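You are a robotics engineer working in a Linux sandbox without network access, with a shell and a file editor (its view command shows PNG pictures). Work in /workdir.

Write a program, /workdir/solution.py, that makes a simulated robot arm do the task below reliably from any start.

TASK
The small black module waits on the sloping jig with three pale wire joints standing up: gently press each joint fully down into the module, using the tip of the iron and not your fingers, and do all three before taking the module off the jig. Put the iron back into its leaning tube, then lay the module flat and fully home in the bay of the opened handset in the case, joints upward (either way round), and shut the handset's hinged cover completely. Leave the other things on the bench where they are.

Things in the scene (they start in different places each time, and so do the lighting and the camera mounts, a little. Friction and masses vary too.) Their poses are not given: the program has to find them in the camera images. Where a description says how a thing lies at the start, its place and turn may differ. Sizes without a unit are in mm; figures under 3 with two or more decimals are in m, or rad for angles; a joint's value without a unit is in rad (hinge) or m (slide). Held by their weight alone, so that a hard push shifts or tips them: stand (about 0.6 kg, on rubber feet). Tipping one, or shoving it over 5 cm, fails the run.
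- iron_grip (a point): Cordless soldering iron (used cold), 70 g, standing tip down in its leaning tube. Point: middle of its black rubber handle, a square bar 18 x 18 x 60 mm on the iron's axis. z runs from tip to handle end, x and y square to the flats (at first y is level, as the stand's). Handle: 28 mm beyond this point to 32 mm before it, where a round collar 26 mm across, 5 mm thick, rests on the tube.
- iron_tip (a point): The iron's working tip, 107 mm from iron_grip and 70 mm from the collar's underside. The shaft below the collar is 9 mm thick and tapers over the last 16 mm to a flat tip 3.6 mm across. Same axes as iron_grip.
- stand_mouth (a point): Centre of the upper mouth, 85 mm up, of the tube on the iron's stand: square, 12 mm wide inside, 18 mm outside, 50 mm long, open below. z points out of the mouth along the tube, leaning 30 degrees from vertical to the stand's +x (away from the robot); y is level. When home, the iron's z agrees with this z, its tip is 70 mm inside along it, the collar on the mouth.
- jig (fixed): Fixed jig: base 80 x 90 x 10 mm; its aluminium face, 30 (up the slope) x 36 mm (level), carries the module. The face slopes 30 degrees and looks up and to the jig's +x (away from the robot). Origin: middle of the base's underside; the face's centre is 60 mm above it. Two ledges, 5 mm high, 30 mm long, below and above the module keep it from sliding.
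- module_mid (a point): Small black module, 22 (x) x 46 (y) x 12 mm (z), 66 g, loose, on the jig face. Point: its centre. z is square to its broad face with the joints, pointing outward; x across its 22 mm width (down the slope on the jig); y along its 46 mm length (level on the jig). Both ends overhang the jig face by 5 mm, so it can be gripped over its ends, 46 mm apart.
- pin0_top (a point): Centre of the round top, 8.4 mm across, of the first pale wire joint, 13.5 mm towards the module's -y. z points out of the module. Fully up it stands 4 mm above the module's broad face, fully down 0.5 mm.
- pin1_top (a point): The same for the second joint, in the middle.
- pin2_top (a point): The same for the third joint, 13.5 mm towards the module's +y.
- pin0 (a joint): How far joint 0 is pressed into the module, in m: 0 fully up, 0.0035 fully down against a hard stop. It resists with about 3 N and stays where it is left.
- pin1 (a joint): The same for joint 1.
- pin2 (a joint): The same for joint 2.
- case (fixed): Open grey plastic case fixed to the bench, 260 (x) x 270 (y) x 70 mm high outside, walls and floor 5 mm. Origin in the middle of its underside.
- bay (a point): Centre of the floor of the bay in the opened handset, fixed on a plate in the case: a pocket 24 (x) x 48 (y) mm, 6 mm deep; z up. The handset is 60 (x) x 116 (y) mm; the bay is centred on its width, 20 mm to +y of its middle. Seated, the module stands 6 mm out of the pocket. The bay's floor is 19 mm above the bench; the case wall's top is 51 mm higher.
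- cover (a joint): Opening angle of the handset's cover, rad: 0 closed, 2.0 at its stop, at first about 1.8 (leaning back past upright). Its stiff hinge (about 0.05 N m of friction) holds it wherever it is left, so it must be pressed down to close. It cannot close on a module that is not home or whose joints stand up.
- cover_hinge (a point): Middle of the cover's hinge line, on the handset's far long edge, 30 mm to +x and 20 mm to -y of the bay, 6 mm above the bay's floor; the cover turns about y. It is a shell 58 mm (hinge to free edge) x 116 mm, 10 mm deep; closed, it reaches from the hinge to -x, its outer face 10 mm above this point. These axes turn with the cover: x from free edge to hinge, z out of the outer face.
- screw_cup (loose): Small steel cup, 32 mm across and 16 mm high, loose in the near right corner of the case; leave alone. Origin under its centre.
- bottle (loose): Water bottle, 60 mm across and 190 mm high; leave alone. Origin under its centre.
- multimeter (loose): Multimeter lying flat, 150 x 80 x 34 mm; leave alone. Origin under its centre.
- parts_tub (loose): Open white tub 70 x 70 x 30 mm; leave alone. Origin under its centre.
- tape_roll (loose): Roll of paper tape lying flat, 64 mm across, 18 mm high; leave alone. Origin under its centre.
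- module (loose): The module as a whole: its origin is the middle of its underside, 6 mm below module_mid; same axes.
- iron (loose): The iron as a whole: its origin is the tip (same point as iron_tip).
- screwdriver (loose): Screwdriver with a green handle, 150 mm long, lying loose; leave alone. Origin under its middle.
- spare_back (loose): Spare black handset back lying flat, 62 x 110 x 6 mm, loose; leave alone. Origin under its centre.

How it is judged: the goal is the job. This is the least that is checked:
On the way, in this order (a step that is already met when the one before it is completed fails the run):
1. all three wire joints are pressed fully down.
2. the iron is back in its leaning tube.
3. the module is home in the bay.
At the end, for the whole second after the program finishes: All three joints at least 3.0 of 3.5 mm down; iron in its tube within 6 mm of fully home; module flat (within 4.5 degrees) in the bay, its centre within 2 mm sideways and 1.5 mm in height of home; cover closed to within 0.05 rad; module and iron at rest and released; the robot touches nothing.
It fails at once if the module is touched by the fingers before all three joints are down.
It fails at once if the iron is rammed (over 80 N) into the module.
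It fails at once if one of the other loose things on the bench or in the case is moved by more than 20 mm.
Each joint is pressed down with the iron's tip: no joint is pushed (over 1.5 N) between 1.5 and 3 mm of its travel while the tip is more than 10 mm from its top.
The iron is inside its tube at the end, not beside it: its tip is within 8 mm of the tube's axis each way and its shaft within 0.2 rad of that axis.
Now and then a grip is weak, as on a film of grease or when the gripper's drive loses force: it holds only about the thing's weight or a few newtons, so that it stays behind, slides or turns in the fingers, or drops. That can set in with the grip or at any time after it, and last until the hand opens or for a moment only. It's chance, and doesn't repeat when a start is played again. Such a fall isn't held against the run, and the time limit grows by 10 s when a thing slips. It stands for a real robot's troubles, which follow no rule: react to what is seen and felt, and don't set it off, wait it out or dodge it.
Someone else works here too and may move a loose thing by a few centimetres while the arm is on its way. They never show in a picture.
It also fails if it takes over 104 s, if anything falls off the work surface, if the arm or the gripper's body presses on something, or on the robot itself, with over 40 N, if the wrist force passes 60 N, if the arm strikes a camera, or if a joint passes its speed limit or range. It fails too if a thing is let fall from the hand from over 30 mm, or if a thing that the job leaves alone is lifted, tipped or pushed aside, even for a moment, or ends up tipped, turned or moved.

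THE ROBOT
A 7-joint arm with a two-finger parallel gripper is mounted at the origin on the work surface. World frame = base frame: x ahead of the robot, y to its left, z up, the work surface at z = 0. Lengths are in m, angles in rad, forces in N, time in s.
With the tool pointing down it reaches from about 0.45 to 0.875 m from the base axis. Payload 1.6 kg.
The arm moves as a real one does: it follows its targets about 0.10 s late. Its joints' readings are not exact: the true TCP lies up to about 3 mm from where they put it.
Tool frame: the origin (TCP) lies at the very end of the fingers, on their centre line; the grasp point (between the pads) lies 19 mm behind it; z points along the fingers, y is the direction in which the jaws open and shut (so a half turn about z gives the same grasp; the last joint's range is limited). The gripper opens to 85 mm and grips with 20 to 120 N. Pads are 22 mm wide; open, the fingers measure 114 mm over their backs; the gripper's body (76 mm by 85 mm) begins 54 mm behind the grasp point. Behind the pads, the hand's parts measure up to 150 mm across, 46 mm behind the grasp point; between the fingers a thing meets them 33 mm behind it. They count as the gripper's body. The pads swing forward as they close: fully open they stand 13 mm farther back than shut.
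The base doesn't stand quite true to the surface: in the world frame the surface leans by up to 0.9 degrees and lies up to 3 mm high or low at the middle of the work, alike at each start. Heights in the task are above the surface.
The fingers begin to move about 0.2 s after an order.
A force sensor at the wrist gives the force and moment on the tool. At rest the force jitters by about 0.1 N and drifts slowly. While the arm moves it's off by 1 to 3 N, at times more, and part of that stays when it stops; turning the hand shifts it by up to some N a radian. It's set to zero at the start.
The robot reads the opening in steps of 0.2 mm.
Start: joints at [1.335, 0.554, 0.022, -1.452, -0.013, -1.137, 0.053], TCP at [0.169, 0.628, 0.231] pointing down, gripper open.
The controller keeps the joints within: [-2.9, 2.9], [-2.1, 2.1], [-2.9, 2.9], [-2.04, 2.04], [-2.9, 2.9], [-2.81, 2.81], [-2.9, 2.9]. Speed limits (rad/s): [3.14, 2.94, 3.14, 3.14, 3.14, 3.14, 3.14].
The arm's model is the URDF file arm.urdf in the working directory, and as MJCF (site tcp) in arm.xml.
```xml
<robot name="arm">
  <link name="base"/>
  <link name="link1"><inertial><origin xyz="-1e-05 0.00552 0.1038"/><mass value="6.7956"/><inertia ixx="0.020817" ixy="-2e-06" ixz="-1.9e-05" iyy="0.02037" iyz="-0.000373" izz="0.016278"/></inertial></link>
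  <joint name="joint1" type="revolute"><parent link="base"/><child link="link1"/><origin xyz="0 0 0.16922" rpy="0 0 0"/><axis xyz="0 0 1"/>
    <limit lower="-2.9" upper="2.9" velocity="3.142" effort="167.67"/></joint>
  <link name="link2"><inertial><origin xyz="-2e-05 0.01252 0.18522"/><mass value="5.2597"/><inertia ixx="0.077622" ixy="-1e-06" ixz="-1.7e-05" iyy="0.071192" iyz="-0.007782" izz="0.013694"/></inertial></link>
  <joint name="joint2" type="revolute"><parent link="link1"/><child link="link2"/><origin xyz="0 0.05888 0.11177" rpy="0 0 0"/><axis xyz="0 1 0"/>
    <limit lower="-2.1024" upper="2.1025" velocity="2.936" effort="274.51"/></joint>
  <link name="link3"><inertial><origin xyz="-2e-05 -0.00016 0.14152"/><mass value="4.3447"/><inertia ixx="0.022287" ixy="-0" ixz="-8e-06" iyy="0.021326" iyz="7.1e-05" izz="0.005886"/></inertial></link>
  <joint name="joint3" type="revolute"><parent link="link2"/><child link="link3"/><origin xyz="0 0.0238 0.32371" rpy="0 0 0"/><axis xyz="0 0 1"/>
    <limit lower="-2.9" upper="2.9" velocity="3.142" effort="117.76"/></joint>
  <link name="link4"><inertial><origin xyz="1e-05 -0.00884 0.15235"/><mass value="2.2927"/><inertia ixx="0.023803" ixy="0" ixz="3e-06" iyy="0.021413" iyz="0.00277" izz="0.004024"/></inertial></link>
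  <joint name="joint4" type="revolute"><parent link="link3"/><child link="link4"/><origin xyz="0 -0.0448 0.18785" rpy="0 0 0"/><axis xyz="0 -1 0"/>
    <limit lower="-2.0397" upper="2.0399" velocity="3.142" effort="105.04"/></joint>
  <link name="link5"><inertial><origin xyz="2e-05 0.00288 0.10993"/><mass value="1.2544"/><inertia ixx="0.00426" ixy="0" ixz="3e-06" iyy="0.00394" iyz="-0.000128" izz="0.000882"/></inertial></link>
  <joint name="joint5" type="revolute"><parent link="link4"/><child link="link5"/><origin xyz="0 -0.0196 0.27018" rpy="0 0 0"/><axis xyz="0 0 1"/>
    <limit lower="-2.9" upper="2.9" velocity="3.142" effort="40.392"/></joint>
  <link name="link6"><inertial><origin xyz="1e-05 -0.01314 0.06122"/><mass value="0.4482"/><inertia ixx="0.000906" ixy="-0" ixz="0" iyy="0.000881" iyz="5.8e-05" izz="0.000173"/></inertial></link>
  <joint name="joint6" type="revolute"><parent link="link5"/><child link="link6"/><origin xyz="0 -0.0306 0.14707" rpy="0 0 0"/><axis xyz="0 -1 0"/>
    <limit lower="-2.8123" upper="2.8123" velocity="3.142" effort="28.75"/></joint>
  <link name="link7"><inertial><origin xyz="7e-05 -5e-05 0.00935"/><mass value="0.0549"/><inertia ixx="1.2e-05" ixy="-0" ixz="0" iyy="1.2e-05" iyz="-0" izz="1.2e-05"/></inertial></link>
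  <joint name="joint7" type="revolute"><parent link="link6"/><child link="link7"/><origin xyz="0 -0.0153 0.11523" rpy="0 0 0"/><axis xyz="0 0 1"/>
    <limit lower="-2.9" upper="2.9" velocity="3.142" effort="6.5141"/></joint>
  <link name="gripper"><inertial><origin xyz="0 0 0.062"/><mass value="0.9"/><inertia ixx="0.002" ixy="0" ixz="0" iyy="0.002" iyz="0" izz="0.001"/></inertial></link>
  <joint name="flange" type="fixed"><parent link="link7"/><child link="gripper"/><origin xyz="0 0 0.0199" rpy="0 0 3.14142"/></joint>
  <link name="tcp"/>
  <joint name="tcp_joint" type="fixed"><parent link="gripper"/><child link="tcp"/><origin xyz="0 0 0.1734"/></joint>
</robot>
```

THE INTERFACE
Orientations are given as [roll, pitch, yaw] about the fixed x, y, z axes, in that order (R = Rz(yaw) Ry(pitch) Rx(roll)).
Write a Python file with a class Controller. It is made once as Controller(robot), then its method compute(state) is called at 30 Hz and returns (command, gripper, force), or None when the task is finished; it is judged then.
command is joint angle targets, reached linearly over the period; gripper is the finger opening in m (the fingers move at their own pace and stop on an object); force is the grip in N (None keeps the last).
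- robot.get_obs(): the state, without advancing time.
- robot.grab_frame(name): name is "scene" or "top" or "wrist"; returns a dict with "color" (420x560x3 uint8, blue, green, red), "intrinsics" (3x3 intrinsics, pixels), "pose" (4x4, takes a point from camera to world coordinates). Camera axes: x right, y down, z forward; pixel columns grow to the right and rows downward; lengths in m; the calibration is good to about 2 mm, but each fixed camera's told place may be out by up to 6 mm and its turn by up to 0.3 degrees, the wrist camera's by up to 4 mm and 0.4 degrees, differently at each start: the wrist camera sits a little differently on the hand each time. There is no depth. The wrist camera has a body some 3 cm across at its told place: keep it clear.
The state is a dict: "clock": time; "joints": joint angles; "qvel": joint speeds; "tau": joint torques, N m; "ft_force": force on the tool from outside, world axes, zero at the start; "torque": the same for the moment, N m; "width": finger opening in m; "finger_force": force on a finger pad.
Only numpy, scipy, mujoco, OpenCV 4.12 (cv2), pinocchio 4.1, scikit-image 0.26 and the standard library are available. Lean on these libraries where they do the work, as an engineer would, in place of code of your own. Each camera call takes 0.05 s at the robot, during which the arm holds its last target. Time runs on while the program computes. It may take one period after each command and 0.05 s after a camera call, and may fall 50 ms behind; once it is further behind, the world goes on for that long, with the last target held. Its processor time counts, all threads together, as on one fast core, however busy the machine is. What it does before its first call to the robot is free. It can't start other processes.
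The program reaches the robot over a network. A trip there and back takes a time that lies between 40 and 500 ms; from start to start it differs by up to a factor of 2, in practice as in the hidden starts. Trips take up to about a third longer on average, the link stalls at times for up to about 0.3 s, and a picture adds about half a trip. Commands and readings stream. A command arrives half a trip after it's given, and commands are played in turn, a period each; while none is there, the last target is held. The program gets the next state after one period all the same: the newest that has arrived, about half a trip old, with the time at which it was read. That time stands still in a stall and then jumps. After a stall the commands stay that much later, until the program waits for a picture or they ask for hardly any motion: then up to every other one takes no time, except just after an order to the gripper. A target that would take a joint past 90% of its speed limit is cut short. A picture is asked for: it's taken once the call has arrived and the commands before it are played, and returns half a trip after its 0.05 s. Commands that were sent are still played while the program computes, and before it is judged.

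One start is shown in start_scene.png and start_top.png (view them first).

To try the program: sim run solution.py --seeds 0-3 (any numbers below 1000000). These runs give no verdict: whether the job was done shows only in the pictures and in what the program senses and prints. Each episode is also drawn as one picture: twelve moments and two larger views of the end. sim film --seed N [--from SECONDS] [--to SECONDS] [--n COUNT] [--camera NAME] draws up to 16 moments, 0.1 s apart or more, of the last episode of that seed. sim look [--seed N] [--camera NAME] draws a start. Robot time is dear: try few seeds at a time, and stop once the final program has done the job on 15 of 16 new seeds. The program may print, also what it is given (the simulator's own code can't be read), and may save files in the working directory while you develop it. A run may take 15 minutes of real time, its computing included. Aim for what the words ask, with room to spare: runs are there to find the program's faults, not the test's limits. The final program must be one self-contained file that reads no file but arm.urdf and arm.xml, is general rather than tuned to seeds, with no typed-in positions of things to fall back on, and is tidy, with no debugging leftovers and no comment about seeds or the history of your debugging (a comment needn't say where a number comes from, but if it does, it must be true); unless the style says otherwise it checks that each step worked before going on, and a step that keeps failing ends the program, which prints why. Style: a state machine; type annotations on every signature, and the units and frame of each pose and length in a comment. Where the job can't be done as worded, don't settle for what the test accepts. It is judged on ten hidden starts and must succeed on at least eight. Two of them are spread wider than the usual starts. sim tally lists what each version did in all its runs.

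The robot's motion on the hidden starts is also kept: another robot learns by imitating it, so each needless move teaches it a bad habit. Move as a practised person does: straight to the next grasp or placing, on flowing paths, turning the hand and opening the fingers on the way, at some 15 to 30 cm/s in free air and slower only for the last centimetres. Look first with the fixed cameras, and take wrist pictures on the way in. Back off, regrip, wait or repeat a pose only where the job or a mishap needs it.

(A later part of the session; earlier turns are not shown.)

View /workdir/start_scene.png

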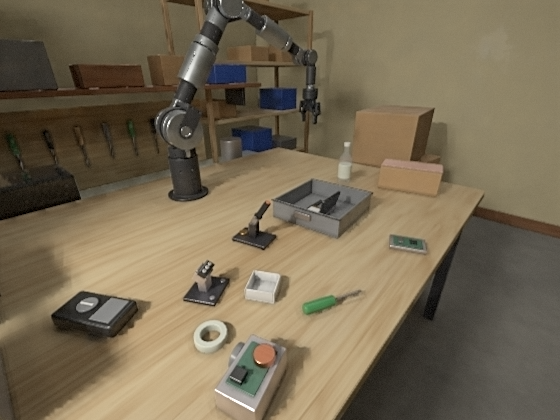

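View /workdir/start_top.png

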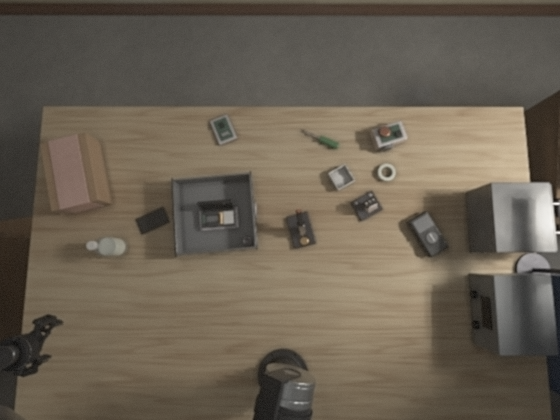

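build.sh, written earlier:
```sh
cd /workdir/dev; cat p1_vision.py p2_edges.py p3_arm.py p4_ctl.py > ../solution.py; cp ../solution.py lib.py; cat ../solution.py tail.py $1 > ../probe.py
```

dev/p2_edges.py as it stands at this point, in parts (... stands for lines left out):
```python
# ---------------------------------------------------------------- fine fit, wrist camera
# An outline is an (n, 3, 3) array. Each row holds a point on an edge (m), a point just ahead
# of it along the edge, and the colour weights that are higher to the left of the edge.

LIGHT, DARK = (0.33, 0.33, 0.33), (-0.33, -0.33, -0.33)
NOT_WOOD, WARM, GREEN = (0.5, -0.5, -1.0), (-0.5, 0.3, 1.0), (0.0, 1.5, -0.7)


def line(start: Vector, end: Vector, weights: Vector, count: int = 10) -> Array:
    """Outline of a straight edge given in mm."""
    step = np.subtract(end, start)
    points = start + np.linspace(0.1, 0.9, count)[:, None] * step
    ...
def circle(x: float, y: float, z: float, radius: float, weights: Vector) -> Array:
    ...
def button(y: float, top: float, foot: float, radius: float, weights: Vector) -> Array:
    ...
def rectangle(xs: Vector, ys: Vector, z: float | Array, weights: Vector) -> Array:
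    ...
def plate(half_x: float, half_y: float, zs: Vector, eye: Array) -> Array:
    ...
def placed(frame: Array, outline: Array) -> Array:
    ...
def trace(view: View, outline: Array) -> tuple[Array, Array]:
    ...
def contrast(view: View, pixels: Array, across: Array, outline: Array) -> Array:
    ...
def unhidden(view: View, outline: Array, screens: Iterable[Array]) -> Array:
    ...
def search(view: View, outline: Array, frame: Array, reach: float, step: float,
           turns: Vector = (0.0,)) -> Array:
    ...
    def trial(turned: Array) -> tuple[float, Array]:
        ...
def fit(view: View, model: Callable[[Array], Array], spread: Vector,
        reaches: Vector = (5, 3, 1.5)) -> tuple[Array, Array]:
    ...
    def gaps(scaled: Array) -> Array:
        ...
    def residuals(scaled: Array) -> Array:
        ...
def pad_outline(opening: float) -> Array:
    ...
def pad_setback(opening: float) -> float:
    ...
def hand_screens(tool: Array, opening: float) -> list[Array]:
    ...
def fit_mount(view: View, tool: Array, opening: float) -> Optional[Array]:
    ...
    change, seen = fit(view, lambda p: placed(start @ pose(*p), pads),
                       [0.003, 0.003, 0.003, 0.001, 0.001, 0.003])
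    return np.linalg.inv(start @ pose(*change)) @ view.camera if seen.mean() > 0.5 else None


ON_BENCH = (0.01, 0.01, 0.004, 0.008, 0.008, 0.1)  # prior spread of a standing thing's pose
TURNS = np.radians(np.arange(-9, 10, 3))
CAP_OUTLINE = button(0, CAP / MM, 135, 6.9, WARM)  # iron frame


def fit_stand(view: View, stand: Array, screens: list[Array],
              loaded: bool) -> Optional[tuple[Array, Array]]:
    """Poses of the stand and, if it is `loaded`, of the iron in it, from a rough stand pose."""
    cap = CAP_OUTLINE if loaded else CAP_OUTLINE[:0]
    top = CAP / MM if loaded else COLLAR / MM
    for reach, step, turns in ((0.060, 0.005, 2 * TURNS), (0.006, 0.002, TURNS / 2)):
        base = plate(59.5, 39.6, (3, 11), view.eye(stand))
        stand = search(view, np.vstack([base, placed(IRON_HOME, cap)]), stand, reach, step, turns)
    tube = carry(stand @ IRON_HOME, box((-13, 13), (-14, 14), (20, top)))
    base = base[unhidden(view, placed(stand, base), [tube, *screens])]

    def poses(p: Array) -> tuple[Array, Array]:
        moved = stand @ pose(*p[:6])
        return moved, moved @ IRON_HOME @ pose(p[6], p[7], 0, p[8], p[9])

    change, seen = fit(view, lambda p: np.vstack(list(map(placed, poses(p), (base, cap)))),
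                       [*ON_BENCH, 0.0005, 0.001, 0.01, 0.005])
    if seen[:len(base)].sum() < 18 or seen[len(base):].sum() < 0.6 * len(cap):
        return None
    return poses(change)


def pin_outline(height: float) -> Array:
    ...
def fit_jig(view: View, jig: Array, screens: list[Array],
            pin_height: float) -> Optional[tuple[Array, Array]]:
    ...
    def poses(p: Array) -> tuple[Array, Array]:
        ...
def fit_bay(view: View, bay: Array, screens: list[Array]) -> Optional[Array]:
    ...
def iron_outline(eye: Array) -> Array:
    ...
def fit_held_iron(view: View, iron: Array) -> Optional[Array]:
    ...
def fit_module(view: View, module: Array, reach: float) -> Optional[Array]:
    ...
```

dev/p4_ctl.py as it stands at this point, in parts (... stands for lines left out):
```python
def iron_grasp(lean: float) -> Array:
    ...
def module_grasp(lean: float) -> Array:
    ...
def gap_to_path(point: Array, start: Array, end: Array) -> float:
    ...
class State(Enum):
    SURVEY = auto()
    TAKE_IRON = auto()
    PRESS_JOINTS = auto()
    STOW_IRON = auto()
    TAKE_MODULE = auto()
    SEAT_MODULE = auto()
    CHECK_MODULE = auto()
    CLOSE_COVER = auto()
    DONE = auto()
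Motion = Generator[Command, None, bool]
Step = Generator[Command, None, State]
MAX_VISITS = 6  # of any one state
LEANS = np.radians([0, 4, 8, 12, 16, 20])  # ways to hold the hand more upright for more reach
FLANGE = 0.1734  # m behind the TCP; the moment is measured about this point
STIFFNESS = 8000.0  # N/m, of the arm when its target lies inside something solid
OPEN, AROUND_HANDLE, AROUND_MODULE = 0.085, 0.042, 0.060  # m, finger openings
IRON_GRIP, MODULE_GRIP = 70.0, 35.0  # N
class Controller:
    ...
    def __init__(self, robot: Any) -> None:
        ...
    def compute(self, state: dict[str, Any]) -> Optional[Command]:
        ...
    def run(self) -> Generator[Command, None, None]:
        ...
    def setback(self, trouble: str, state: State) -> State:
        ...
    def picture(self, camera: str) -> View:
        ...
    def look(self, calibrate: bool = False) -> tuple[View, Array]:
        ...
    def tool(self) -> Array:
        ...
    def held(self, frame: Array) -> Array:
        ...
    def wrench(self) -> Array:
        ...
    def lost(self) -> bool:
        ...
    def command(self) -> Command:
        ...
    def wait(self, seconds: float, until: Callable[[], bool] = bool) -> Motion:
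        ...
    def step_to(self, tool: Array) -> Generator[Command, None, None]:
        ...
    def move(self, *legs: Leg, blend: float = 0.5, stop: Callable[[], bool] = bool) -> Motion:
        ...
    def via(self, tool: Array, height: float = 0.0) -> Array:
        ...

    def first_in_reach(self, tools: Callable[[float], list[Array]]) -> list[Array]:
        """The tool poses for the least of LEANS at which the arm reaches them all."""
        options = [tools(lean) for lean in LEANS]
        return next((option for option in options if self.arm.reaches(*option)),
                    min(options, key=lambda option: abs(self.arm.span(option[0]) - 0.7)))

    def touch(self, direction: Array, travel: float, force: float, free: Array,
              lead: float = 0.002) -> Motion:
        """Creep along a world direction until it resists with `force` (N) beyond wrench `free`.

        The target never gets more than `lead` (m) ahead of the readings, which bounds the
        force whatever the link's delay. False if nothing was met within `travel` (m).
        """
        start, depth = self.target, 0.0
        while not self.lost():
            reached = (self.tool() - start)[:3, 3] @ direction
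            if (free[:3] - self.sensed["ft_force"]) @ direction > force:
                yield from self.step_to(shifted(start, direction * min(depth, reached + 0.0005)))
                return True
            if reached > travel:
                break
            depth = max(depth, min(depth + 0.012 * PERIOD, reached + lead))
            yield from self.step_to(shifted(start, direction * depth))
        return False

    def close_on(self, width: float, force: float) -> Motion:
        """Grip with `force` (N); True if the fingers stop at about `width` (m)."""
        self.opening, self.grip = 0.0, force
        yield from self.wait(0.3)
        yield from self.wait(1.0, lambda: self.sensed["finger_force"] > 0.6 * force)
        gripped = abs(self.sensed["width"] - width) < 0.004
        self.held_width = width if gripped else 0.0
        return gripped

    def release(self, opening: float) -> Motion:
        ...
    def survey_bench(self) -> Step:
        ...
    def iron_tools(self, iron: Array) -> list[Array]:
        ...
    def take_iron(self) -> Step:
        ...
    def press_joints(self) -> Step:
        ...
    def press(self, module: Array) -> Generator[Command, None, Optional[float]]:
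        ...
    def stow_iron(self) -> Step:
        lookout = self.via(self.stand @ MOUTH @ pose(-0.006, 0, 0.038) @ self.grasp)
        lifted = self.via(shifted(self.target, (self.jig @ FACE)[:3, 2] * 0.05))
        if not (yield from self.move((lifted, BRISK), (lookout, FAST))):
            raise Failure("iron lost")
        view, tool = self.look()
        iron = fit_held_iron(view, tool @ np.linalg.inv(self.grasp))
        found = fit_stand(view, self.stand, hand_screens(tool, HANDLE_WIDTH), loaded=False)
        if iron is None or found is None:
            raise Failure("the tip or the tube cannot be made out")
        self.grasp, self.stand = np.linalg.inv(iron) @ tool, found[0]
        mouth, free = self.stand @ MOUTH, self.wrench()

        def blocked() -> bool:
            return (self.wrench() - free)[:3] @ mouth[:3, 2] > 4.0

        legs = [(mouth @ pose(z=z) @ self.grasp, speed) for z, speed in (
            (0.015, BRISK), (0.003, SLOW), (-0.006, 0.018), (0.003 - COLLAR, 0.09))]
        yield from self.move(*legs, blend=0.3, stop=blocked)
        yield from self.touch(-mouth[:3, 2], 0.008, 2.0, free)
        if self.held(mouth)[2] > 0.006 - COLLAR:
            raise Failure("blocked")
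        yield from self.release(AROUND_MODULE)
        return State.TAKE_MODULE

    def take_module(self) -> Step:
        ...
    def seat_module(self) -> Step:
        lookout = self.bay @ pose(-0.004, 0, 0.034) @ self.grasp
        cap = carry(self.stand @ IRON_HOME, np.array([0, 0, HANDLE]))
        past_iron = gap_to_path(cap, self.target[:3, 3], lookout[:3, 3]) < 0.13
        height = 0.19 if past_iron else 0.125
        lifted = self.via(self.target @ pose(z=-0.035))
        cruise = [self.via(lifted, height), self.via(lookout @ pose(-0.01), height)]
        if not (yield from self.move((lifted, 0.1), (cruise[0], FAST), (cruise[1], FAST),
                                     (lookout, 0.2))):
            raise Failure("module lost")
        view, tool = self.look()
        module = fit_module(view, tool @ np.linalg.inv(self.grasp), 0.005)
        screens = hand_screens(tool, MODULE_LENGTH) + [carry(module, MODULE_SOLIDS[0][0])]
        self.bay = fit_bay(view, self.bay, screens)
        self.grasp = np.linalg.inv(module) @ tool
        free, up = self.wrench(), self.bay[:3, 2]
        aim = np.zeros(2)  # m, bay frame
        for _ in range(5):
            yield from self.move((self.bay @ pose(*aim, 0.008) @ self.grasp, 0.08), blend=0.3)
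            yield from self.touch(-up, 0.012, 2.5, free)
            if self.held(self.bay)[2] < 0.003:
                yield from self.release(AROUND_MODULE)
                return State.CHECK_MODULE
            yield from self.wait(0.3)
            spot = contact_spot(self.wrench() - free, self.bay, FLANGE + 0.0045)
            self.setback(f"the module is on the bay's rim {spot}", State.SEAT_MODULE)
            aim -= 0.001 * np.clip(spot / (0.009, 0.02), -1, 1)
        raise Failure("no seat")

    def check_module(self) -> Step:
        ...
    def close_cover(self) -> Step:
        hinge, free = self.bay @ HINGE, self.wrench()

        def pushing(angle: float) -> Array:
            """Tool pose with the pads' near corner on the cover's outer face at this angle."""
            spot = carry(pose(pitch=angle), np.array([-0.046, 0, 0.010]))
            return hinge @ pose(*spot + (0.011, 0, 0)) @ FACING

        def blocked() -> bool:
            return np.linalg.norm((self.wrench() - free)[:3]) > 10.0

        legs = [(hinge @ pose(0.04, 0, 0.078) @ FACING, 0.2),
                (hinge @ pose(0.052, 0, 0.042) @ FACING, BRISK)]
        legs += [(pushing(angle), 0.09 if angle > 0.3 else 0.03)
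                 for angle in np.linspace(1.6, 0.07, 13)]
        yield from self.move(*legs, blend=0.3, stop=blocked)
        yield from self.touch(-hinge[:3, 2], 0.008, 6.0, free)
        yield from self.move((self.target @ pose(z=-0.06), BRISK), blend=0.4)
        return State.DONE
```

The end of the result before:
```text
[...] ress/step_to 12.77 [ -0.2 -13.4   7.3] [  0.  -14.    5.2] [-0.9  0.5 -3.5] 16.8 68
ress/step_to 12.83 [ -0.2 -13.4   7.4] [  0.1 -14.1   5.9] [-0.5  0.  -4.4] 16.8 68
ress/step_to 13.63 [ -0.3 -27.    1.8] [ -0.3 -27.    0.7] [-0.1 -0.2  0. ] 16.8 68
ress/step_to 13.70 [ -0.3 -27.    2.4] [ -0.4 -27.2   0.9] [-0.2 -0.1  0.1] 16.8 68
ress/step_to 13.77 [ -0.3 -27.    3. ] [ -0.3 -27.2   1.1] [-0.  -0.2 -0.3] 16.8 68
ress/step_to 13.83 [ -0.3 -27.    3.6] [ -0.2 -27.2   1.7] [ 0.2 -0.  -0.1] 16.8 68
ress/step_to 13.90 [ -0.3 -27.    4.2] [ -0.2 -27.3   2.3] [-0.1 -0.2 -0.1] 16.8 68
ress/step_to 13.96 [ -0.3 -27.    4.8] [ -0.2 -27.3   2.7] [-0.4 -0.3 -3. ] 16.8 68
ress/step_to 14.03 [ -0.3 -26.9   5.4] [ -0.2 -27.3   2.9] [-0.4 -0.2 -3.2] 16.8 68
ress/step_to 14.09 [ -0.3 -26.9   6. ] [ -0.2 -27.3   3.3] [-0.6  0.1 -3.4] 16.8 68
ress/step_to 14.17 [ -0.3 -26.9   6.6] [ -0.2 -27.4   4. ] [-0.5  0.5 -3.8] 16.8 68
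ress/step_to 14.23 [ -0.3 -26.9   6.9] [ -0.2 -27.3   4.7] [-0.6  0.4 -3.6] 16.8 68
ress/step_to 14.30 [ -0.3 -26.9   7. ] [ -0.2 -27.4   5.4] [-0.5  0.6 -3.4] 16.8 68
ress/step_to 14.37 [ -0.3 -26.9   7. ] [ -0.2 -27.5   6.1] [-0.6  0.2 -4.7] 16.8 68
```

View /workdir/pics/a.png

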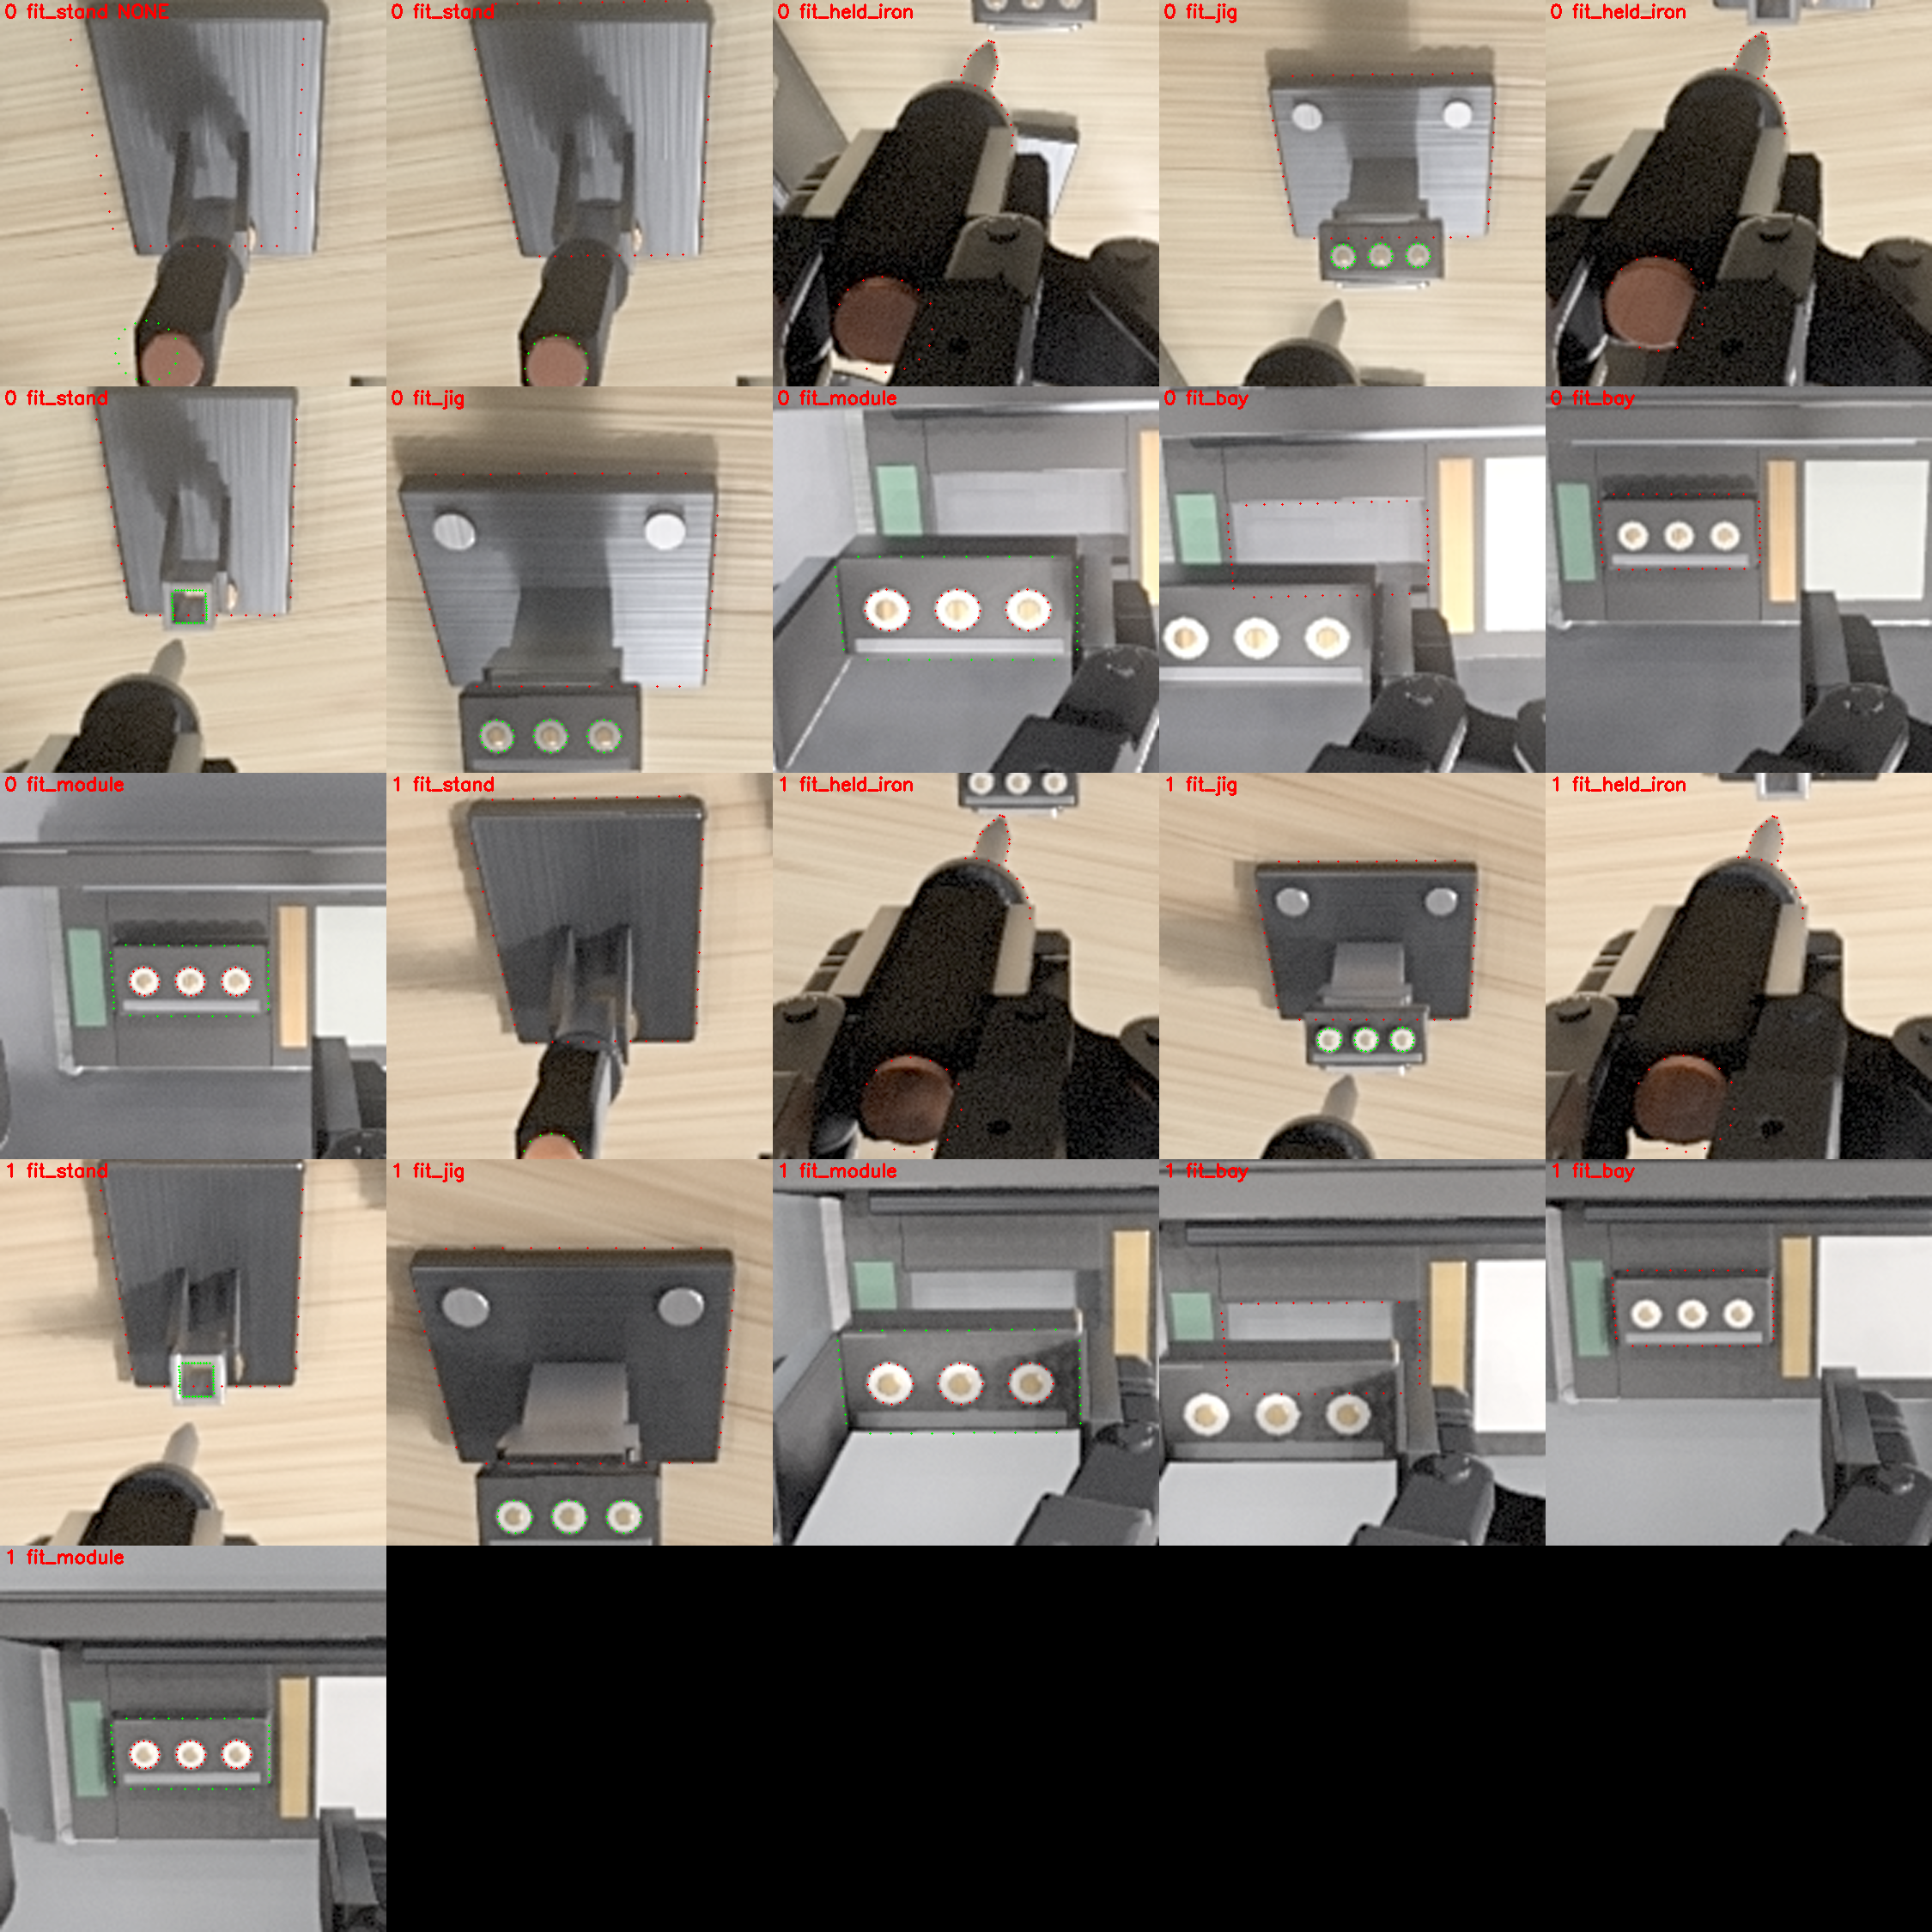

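```bash
cd /workdir/dev; export OMP_NUM_THREADS=1 OPENBLAS_NUM_THREADS=1; cat > ed.py <<'E'
def sub(fn,*pairs):
    s=open(fn).read()
    for a,b in zip(pairs[::2],pairs[1::2]):
        assert s.count(a)==1,(s.count(a),a)
        s=s.replace(a,b)
    open(fn,'w').write(s)
def block(fn,a,b,new):
    s=open(fn).read();i=s.index(a);j=s.index(b,i+1) if b else len(s)
    open(fn,'w').write(s[:i]+new+s[j:])
E
python - <<'E'
from ed import *
sub('p2_edges.py',"NOT_WOOD, WARM, GREEN = (0.5, -0.5, -1.0), (-0.5, 0.3, 1.0), (0.0, 1.5, -0.7)","NOT_WOOD, WARM = (0.5, -0.5, -1.0), (-0.5, 0.3, 1.0)\nGREEN, RED = (0.0, 1.5, -0.7), (-0.4, -0.8, 1.8)","135, 6.9, WARM","135, 6.9, RED",
"[*ON_BENCH, 0.0005, 0.001, 0.01, 0.005])","[*ON_BENCH, 0.0005, 0.001, 0.01, 0.005], (10, 5, 3, 1.5))")
block('p4_ctl.py',"    def touch(","    def close_on",'''    def touch(self, direction: Array, expected: float, force: float, free: Array) -> Motion:
        """Creep along a world direction until it resists with `force` (N) beyond wrench `free`.

        The target stays only a little ahead of the readings, which bounds the force whatever
        the link's delay. False if nothing is met by well past the `expected` travel (m).
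        """
        start, depth = self.target, 0.0
        for _ in range(round(6 / PERIOD)):
            reached = (self.tool() - start)[:3, 3] @ direction
            if (free[:3] - self.sensed["ft_force"]) @ direction > force:
                yield from self.step_to(shifted(start, direction * min(depth, reached + 0.0005)))
                return True
            if self.lost() or reached > expected + 0.005:
                break
            lead = np.clip(expected - reached, 0.0012, 0.0028)
            depth = max(depth, min(depth + 0.012 * PERIOD, reached + lead))
            yield from self.step_to(shifted(start, direction * depth))
        return False

''')
sub('p4_ctl.py',"-mouth[:3, 2], 0.008","-mouth[:3, 2], 0.002","-up, 0.012","-up, 0.008","-hinge[:3, 2], 0.008, 6.0","-hinge[:3, 2], 0.002, 5.0")
E
sh build.sh; cd ..; for s in 2-5 6-9; do sim run probe.py --seeds $s | grep -v fit_mount; done
```

```text
seed 2: ran (37.44 s, 0.53 s of it while the program computed)
  peaks (forces smoothed over 0.04 s; joint_speed as a share of its limit): {'wrist_N': 15.1, 'joint_speed': 0.26}
  printed:
        fit_stand [-10.7  -3.6   3.2  -0.2   0.3   0.4] [-0.1  0.2  0.  -0.2 -0.1 -0. ] z 3.2
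        fit_held_iron [-0.2 -0.3  2.2 -0.2  0.6  0. ]  z 115.7
        fit_jig [-11.4  -3.9   4.6  -0.1   0.    1.4] [ 0.6  0.6  0.  -0.   0.  -0.2] z 4.6
        press 0.014590679457736275 [  0.18 -13.4   14.59] t 11.2
        press 0.014470393380867974 [ 0.04 -0.07 14.47] t 12.9
        press 0.014289997868394064 [ 0.23 14.22 14.29] t 14.5
        fit_held_iron [-0.4  0.2  1.   0.1  0.5 -0. ]  z 125.3
        fit_stand [-0.5  0.   0.4  0.   0.  -0. ] [-0. -0.  0.  0.  0. -0.] z 3.6
        touch True [  0.27  -0.16 -67.15] [-120.95    7.73] t 19.0
        fit_jig [ 0.9  0.   0.1 -0.2 -0.1  0.2] [ 0.5  0.5  0.   0.   0.  -0.1] z 4.7
        fit_module [-0.3  0.5 -1.   0.  -0.1 -0.2]  z 53.2
        fit_bay [-6.9 -3.2 -0.2 -0.1  0.4 -1. ]  z 18.8
        touch True [-0.03 -0.07 -0.44] [ 16.94 -17.32] t 29.9
        fit_bay [-0.7 -0.3 -0.6 -0.1 -0.   0.3]  z 18.2
        fit_module [ 0.9 -0.8 -0.3  0.  -0.  -0.2]  z 17.9
        touch True [-34.39  -0.19  11.52] [ 0.23 -8.16] t 34.6
    Job done after 35.5 s.
        saved 5
seed 3: ran (34.81 s, 0.52 s of it while the program computed)
  peaks (forces smoothed over 0.04 s; joint_speed as a share of its limit): {'wrist_N': 11.08, 'joint_speed': 0.23}
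  printed:
        fit_stand [-3.   4.3  4.9 -0.1 -0.  -0.5] [-0.2  0.  -0.  -0.1 -0.2 -0. ] z 4.9
        fit_held_iron [-2.5  0.3  1.1  0.1  1.4 -0. ]  z 117.3
        fit_jig [-7.8  2.2  3.1  0.1  0.   2.3] [0.7 2.3 0.  0.  0.  0. ] z 3.1
        press 0.013942362361411303 [ 0.2  13.89 13.94] t 11.5
        press 0.014071844355718774 [ 0.12 -0.53 14.07] t 13.1
        press 0.014200560851022406 [  0.19 -13.47  14.2 ] t 14.7
        fit_held_iron [-0.1  0.   0.8  0.   0.2 -0. ]  z 126.9
        fit_stand [-0.6  0.3  0.8 -0.2  0.3  0.2] [-0.  0.  0.  0.  0.  0.] z 5.7
        touch True [  0.04  -0.19 -68.99] [-126.9   -24.71] t 19.1
        fit_jig [ 1.2 -0.6 -0.  -0.2 -0.2  0.2] [ 0.6  2.3  0.  -0.   0.  -0.1] z 3.0
        fit_module [-0.1  0.5 -0.8 -0.  -0.1 -0.1]  z 52.6
        fit_bay [-3.6  4.3 -0.  -0.1  0.3 -0.8]  z 19.0
        touch True [-0.06  0.01 -0.18] [ 24.91 -26.91] t 27.7
        fit_bay [-0.4  0.1 -0.1 -0.1  0.  -0. ]  z 18.9
        fit_module [ 0.6 -0.4 -0.2  0.  -0.   0. ]  z 18.7
        touch True [-34.53  -0.2   11.17] [-14.49   0.15] t 32.1
    Job done after 32.9 s.
        saved 3
seed 4: ran (32.8 s, 0.44 s of it while the program computed)
  peaks (forces smoothed over 0.04 s; joint_speed as a share of its limit): {'wrist_N': 15.68, 'joint_speed': 0.26}
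  printed:
        fit_stand [ 1.8 -2.5  4.7 -0.3  0.5 -0.1] [-0.  -0.   0.  -0.1 -0.   0. ] z 4.7
        fit_held_iron [-0.2  0.1  2.2  0.1  0.4 -0. ]  z 116.1
        fit_jig [ 1.1 -0.4  2.6 -0.   0.1  1.1] [ 0.8  2.   0.  -0.   0.  -0.2] z 2.6
        press 0.014262150497997783 [ 0.43 14.23 14.26] t 10.8
        press 0.014336439602194315 [ 0.13 -0.1  14.34] t 12.3
        press 0.014401583169033894 [  0.2  -13.44  14.4 ] t 13.8
        fit_held_iron [ 0.1 -0.1  2.   0.1  0.5 -0. ]  z 127.3
        fit_stand [ 0.1  0.   1.  -0.   0.1 -0.1] [-0. -0.  0.  0.  0. -0.] z 5.7
        touch True [  0.31  -0.1  -67.21] [-85.5  -36.75] t 17.9
        fit_jig [ 1.1 -0.4  0.2  0.  -0.1 -0.1] [ 0.7  2.2  0.   0.   0.  -0.1] z 2.8
        fit_module [ 0.1  0.4 -0.4  0.  -0.1 -0. ]  z 53.5
        fit_bay [ 4.7  0.1 -0.  -0.3  0.4 -3.6]  z 19.0
        touch True [0.31 0.11 0.23] [  0.81 -22.3 ] t 26.1
        fit_bay [-0.2 -0.3 -0.1 -0.1  0.1 -0.1]  z 18.9
        fit_module [ 0.4 -0.4 -0.5  0.  -0.  -0. ]  z 18.5
        touch True [-34.45  -0.12  11.19] [-16.01  16.18] t 30.2
    Job done after 31.1 s.
        saved 2
seed 5: ran (36.38 s, 0.55 s of it while the program computed)
  peaks (forces smoothed over 0.04 s; joint_speed as a share of its limit): {'wrist_N': 13.16, 'joint_speed': 0.23}
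  printed:
        fit_stand [-4.9  1.1  4.6  0.3  0.4 -0.3] [ 0.4 -0.5  0.   0.3  0.3 -0. ] z 4.6
        fit_held_iron [-0.8 -0.4  0.7 -0.2  0.7  0. ]  z 115.4
        fit_jig [-3.6  0.1  4.9 -0.1  0.   1.8] [ 1.  -0.8  0.  -0.   0.   0. ] z 4.9
        press 0.014086718241035481 [  0.24 -13.55  14.09] t 10.5
        press 0.014064436763340182 [ 0.43  0.28 14.06] t 12.0
        press 0.014032496828464233 [ 0.54 13.85 14.03] t 13.7
        fit_held_iron [-0.3  0.2 -2.   0.1 -0.3  0. ]  z 123.5
        fit_stand [ 1.2  0.3  2.4  0.1 -0.6  0.1] [ 0.  0.  0.  0.  0. -0.] z 6.9
        touch False [ -0.01   0.16 -74.04] [-122.34  -82.42] t 19.3
        fit_jig [ 0.1 -0.6 -0.4 -0.2  0.1  0.1] [ 0.8 -1.1  0.  -0.   0.  -0. ] z 4.6
        fit_module [ 0.1  0.2 -0.5  0.  -0.1  0.4]  z 53.5
        fit_bay [-3.3 -0.6 -0.6 -0.3  0.3  1. ]  z 18.4
        touch True [ 0.26 -0.51  0.13] [ 4.61 -1.08] t 29.4
        fit_bay [-0.3 -0.2 -0.1  0.1  0.5  0. ]  z 18.3
        fit_module [ 0.3 -0.7 -0.5 -0.  -0.  -0.5]  z 17.8
        touch True [-34.57  -0.05  11.23] [22.93 28.71] t 33.6
    Job done after 34.5 s.
        saved 4
seed 2 drawn, picture: /workdir/pics/film_24_2.png
seed 3 drawn, picture: /workdir/pics/film_24_3.png
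seed 4 drawn, picture: /workdir/pics/film_24_4.png
seed 5 drawn, picture: /workdir/pics/film_24_5.png
4 run
seed 6: ran (34.94 s, 0.78 s of it while the program computed)
  peaks (forces smoothed over 0.04 s; joint_speed as a share of its limit): {'wrist_N': 15.42, 'joint_speed': 0.39}
  printed:
        fit_stand [-3.2 -1.   2.6 -0.2  0.7  1. ] [ 0.1  0.   0.  -0.1  0.1 -0. ] z 2.6
        fit_held_iron [-0.2 -0.2  3.3 -0.   0.5 -0. ]  z 118.9
        fit_jig [-4.9  1.7  3.8  0.1  0.3  0.8] [ 0.8 -0.9  0.   0.   0.  -0.1] z 3.8
        press 0.014859973718327035 [  0.31 -13.44  14.86] t 11.2
        press 0.014578442578179779 [ 0.32  0.23 14.58] t 13.1
        press 0.014338639089750041 [ 0.62 14.19 14.34] t 14.8
        fit_held_iron [-0.2 -0.   0.7  0.   0.3 -0. ]  z 121.8
        fit_stand [-0.3  0.2  0.1  0.1 -0.1 -0.1] [-0.  0.  0.  0.  0.  0.] z 2.7
        touch True [ -0.11  -0.05 -66.45] [-24.05 -73.43] t 18.9
        fit_jig [ 0.6 -0.3 -0.1  0.   0.1 -0. ] [ 0.4 -0.8 -0.   0.   0.  -0.2] z 3.7
        fit_module [ 0.4  0.3  0.1  0.1 -0.1 -0.2]  z 53.9
        fit_bay [ 4.8  2.3  0.2  0.2  0.3 -3.2]  z 19.2
        touch True [0.41 0.12 0.55] [ -4.4  -36.06] t 27.7
        fit_bay [-0.4 -0.  -0.2 -0.1  0.3 -0.1]  z 19.0
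        fit_module [ 0.2 -0.2 -0.6 -0.  -0.   0.1]  z 18.4
        touch True [-34.62  -0.    11.1 ] [-21.61  15.77] t 32.2
    Job done after 33.0 s.
        saved 6
seed 7: ran (35.74 s, 0.46 s of it while the program computed)
  peaks (forces smoothed over 0.04 s; joint_speed as a share of its limit): {'wrist_N': 12.41, 'joint_speed': 0.17}
  printed:
        fit_stand [-4.9 -0.9  2.2 -0.3  0.5 -1.6] [-0.1  0.1  0.  -0.1 -0.1 -0. ] z 2.2
        fit_held_iron [-0.3  0.   2.9 -0.   0.9  0. ]  z 116.6
        fit_jig [-5.8  1.7  4.5  0.2  0.   1.9] [ 0.7 -0.8  0.   0.   0.  -0. ] z 4.5
        press 0.01500479492051858 [  0.19 -13.63  15.  ] t 10.3
        WEAK True 11.6667 11.895534843206406 0.01785
        WEAK False 11.8333 68.17351341247559 0.017
        press 0.013760588053265299 [ 0.23  0.19 13.76] t 12.2
        press 0.01358225515201629 [ 0.48 13.98 13.58] t 13.8
        fit_held_iron [ 0.1 -0.   2.2 -0.   1.  -0. ]  z 125.1
        fit_stand [-0.  -0.   1.  -0.   0.3 -0.1] [ 0.  0.  0.  0.  0. -0.] z 3.2
        touch True [  0.32  -0.03 -67.79] [-60.32  16.95] t 18.4
        fit_jig [ 1.4 -0.5  0.5 -0.1 -0.1  0.1] [ 0.7 -0.9  0.  -0.   0.  -0.1] z 5.0
        fit_module [ 0.1  0.4 -0.6  0.  -0.1  0. ]  z 53.0
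        fit_bay [-1.1 -0.2 -1.1 -0.2  0.3 -0.2]  z 17.9
        touch True [0.09 0.01 0.04] [ -8.42 -29.29] t 28.8
        fit_bay [-0.6 -0.2  0.2 -0.   0.5 -0. ]  z 18.1
        fit_module [ 0.6 -0.6 -0.4 -0.  -0.  -0.2]  z 17.8
        touch True [-34.62   0.    10.74] [16.75 16.05] t 33.2
    Job done after 34.0 s.
        saved 7
seed 8: ran (35.86 s, 0.45 s of it while the program computed)
  peaks (forces smoothed over 0.04 s; joint_speed as a share of its limit): {'wrist_N': 16.38, 'joint_speed': 0.26}
  printed:
        fit_stand [-3.7  0.2  4.5 -0.3  0.3 -0.3] [-0.   0.1  0.  -0.2 -0.   0. ] z 4.5
        fit_held_iron [-0.8 -0.1  2.8  0.   1.1 -0. ]  z 118.3
        fit_jig [-4.7  2.8  3.5 -0.1  0.2  1.8] [ 0.7 -1.   0.  -0.   0.  -0.2] z 3.5
        press 0.014412944946597533 [ 0.14 13.68 14.41] t 11.8
        press 0.014330334432429676 [ 0.21 -0.05 14.33] t 13.4
        press 0.014471880053042716 [  0.09 -13.7   14.47] t 15.1
        fit_held_iron [ 0.1 -0.1  1.2  0.1  0.3 -0. ]  z 125.5
        fit_stand [ 0.1 -0.1  1.1 -0.3  0.1 -0.1] [-0.  0.  0.  0.  0. -0.] z 5.6
        touch True [  0.19  -0.14 -67.57] [-114.53  -47.3 ] t 19.5
        fit_jig [ 0.7 -0.  -0.3 -0.1 -0.2 -0.1] [ 0.6 -0.9 -0.  -0.   0.  -0.2] z 3.1
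        fit_module [-0.   0.4 -0.5  0.  -0.1 -0. ]  z 53.2
        fit_bay [-3.4  3.7 -0.3 -0.   0.1 -0.3]  z 18.7
        touch True [-0.   -0.01  0.05] [ 24.22 -14.62] t 28.4
        fit_bay [-0.4 -0.3  0.   0.1  0.5  0.2]  z 18.7
        fit_module [ 0.6 -0.5 -0.1 -0.  -0.  -0.2]  z 18.6
        touch True [-34.68   0.21  10.82] [-6.76 -3.07] t 33.1
    Job done after 33.9 s.
        saved 9
seed 9: ran (37.42 s, 0.64 s of it while the program computed)
  peaks (forces smoothed over 0.04 s; joint_speed as a share of its limit): {'wrist_N': 14.88, 'joint_speed': 0.19}
  printed:
        fit_stand [-9.3 -2.3  5.7 -0.3  0.3  1.2] [-0.1  0.  -0.  -0.1 -0.1 -0. ] z 5.7
        fit_held_iron [-0.9 -0.1  1.2 -0.   0.6 -0. ]  z 116.2
        fit_jig [-9.4 -3.4  2.9 -0.1 -0.2 -0.7] [ 0.7  1.5  0.   0.   0.  -0.3] z 2.9
        press 0.013401741292158625 [ 0.22 13.76 13.4 ] t 12.5
        press 0.013544658464786155 [ 0.09 -0.19 13.54] t 14.2
        press 0.013607876712799671 [  0.09 -13.73  13.61] t 15.8
        fit_held_iron [ 0.7 -0.1  2.3  0.   0.2 -0. ]  z 127.8
        fit_stand [ 0.6 -0.1  0.7 -0.  -0.2  0.2] [-0.  0.  0.  0.  0.  0.] z 6.4
        touch True [  0.23  -0.18 -67.65] [-94.01 -32.17] t 20.5
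        fit_jig [ 0.9 -0.   0.3 -0.2 -0.3  0.1] [ 0.7  1.4  0.  -0.   0.   0.1] z 3.2
        fit_module [-0.2  0.3 -0.5  0.  -0.1 -0. ]  z 53.2
        fit_bay [-10.4   0.4  -0.6   0.1   0.1  -1.4]  z 18.4
        touch True [ 0.   -0.01  0.04] [  9.78 -67.51] t 29.8
        fit_bay [-0.2 -0.1  0.1  0.3  0.3  0. ]  z 18.5
        fit_module [ 0.4 -0.1 -0.3 -0.  -0.  -0.5]  z 18.1
        touch True [-34.6   -0.07  11.  ] [-7.17 -6.64] t 34.6
    Job done after 35.4 s.
        saved 8
seed 6 drawn, picture: /workdir/pics/film_28_6.png
seed 7 drawn, picture: /workdir/pics/film_28_7.png
seed 8 drawn, picture: /workdir/pics/film_28_8.png
seed 9 drawn, picture: /workdir/pics/film_28_9.png
4 run
```

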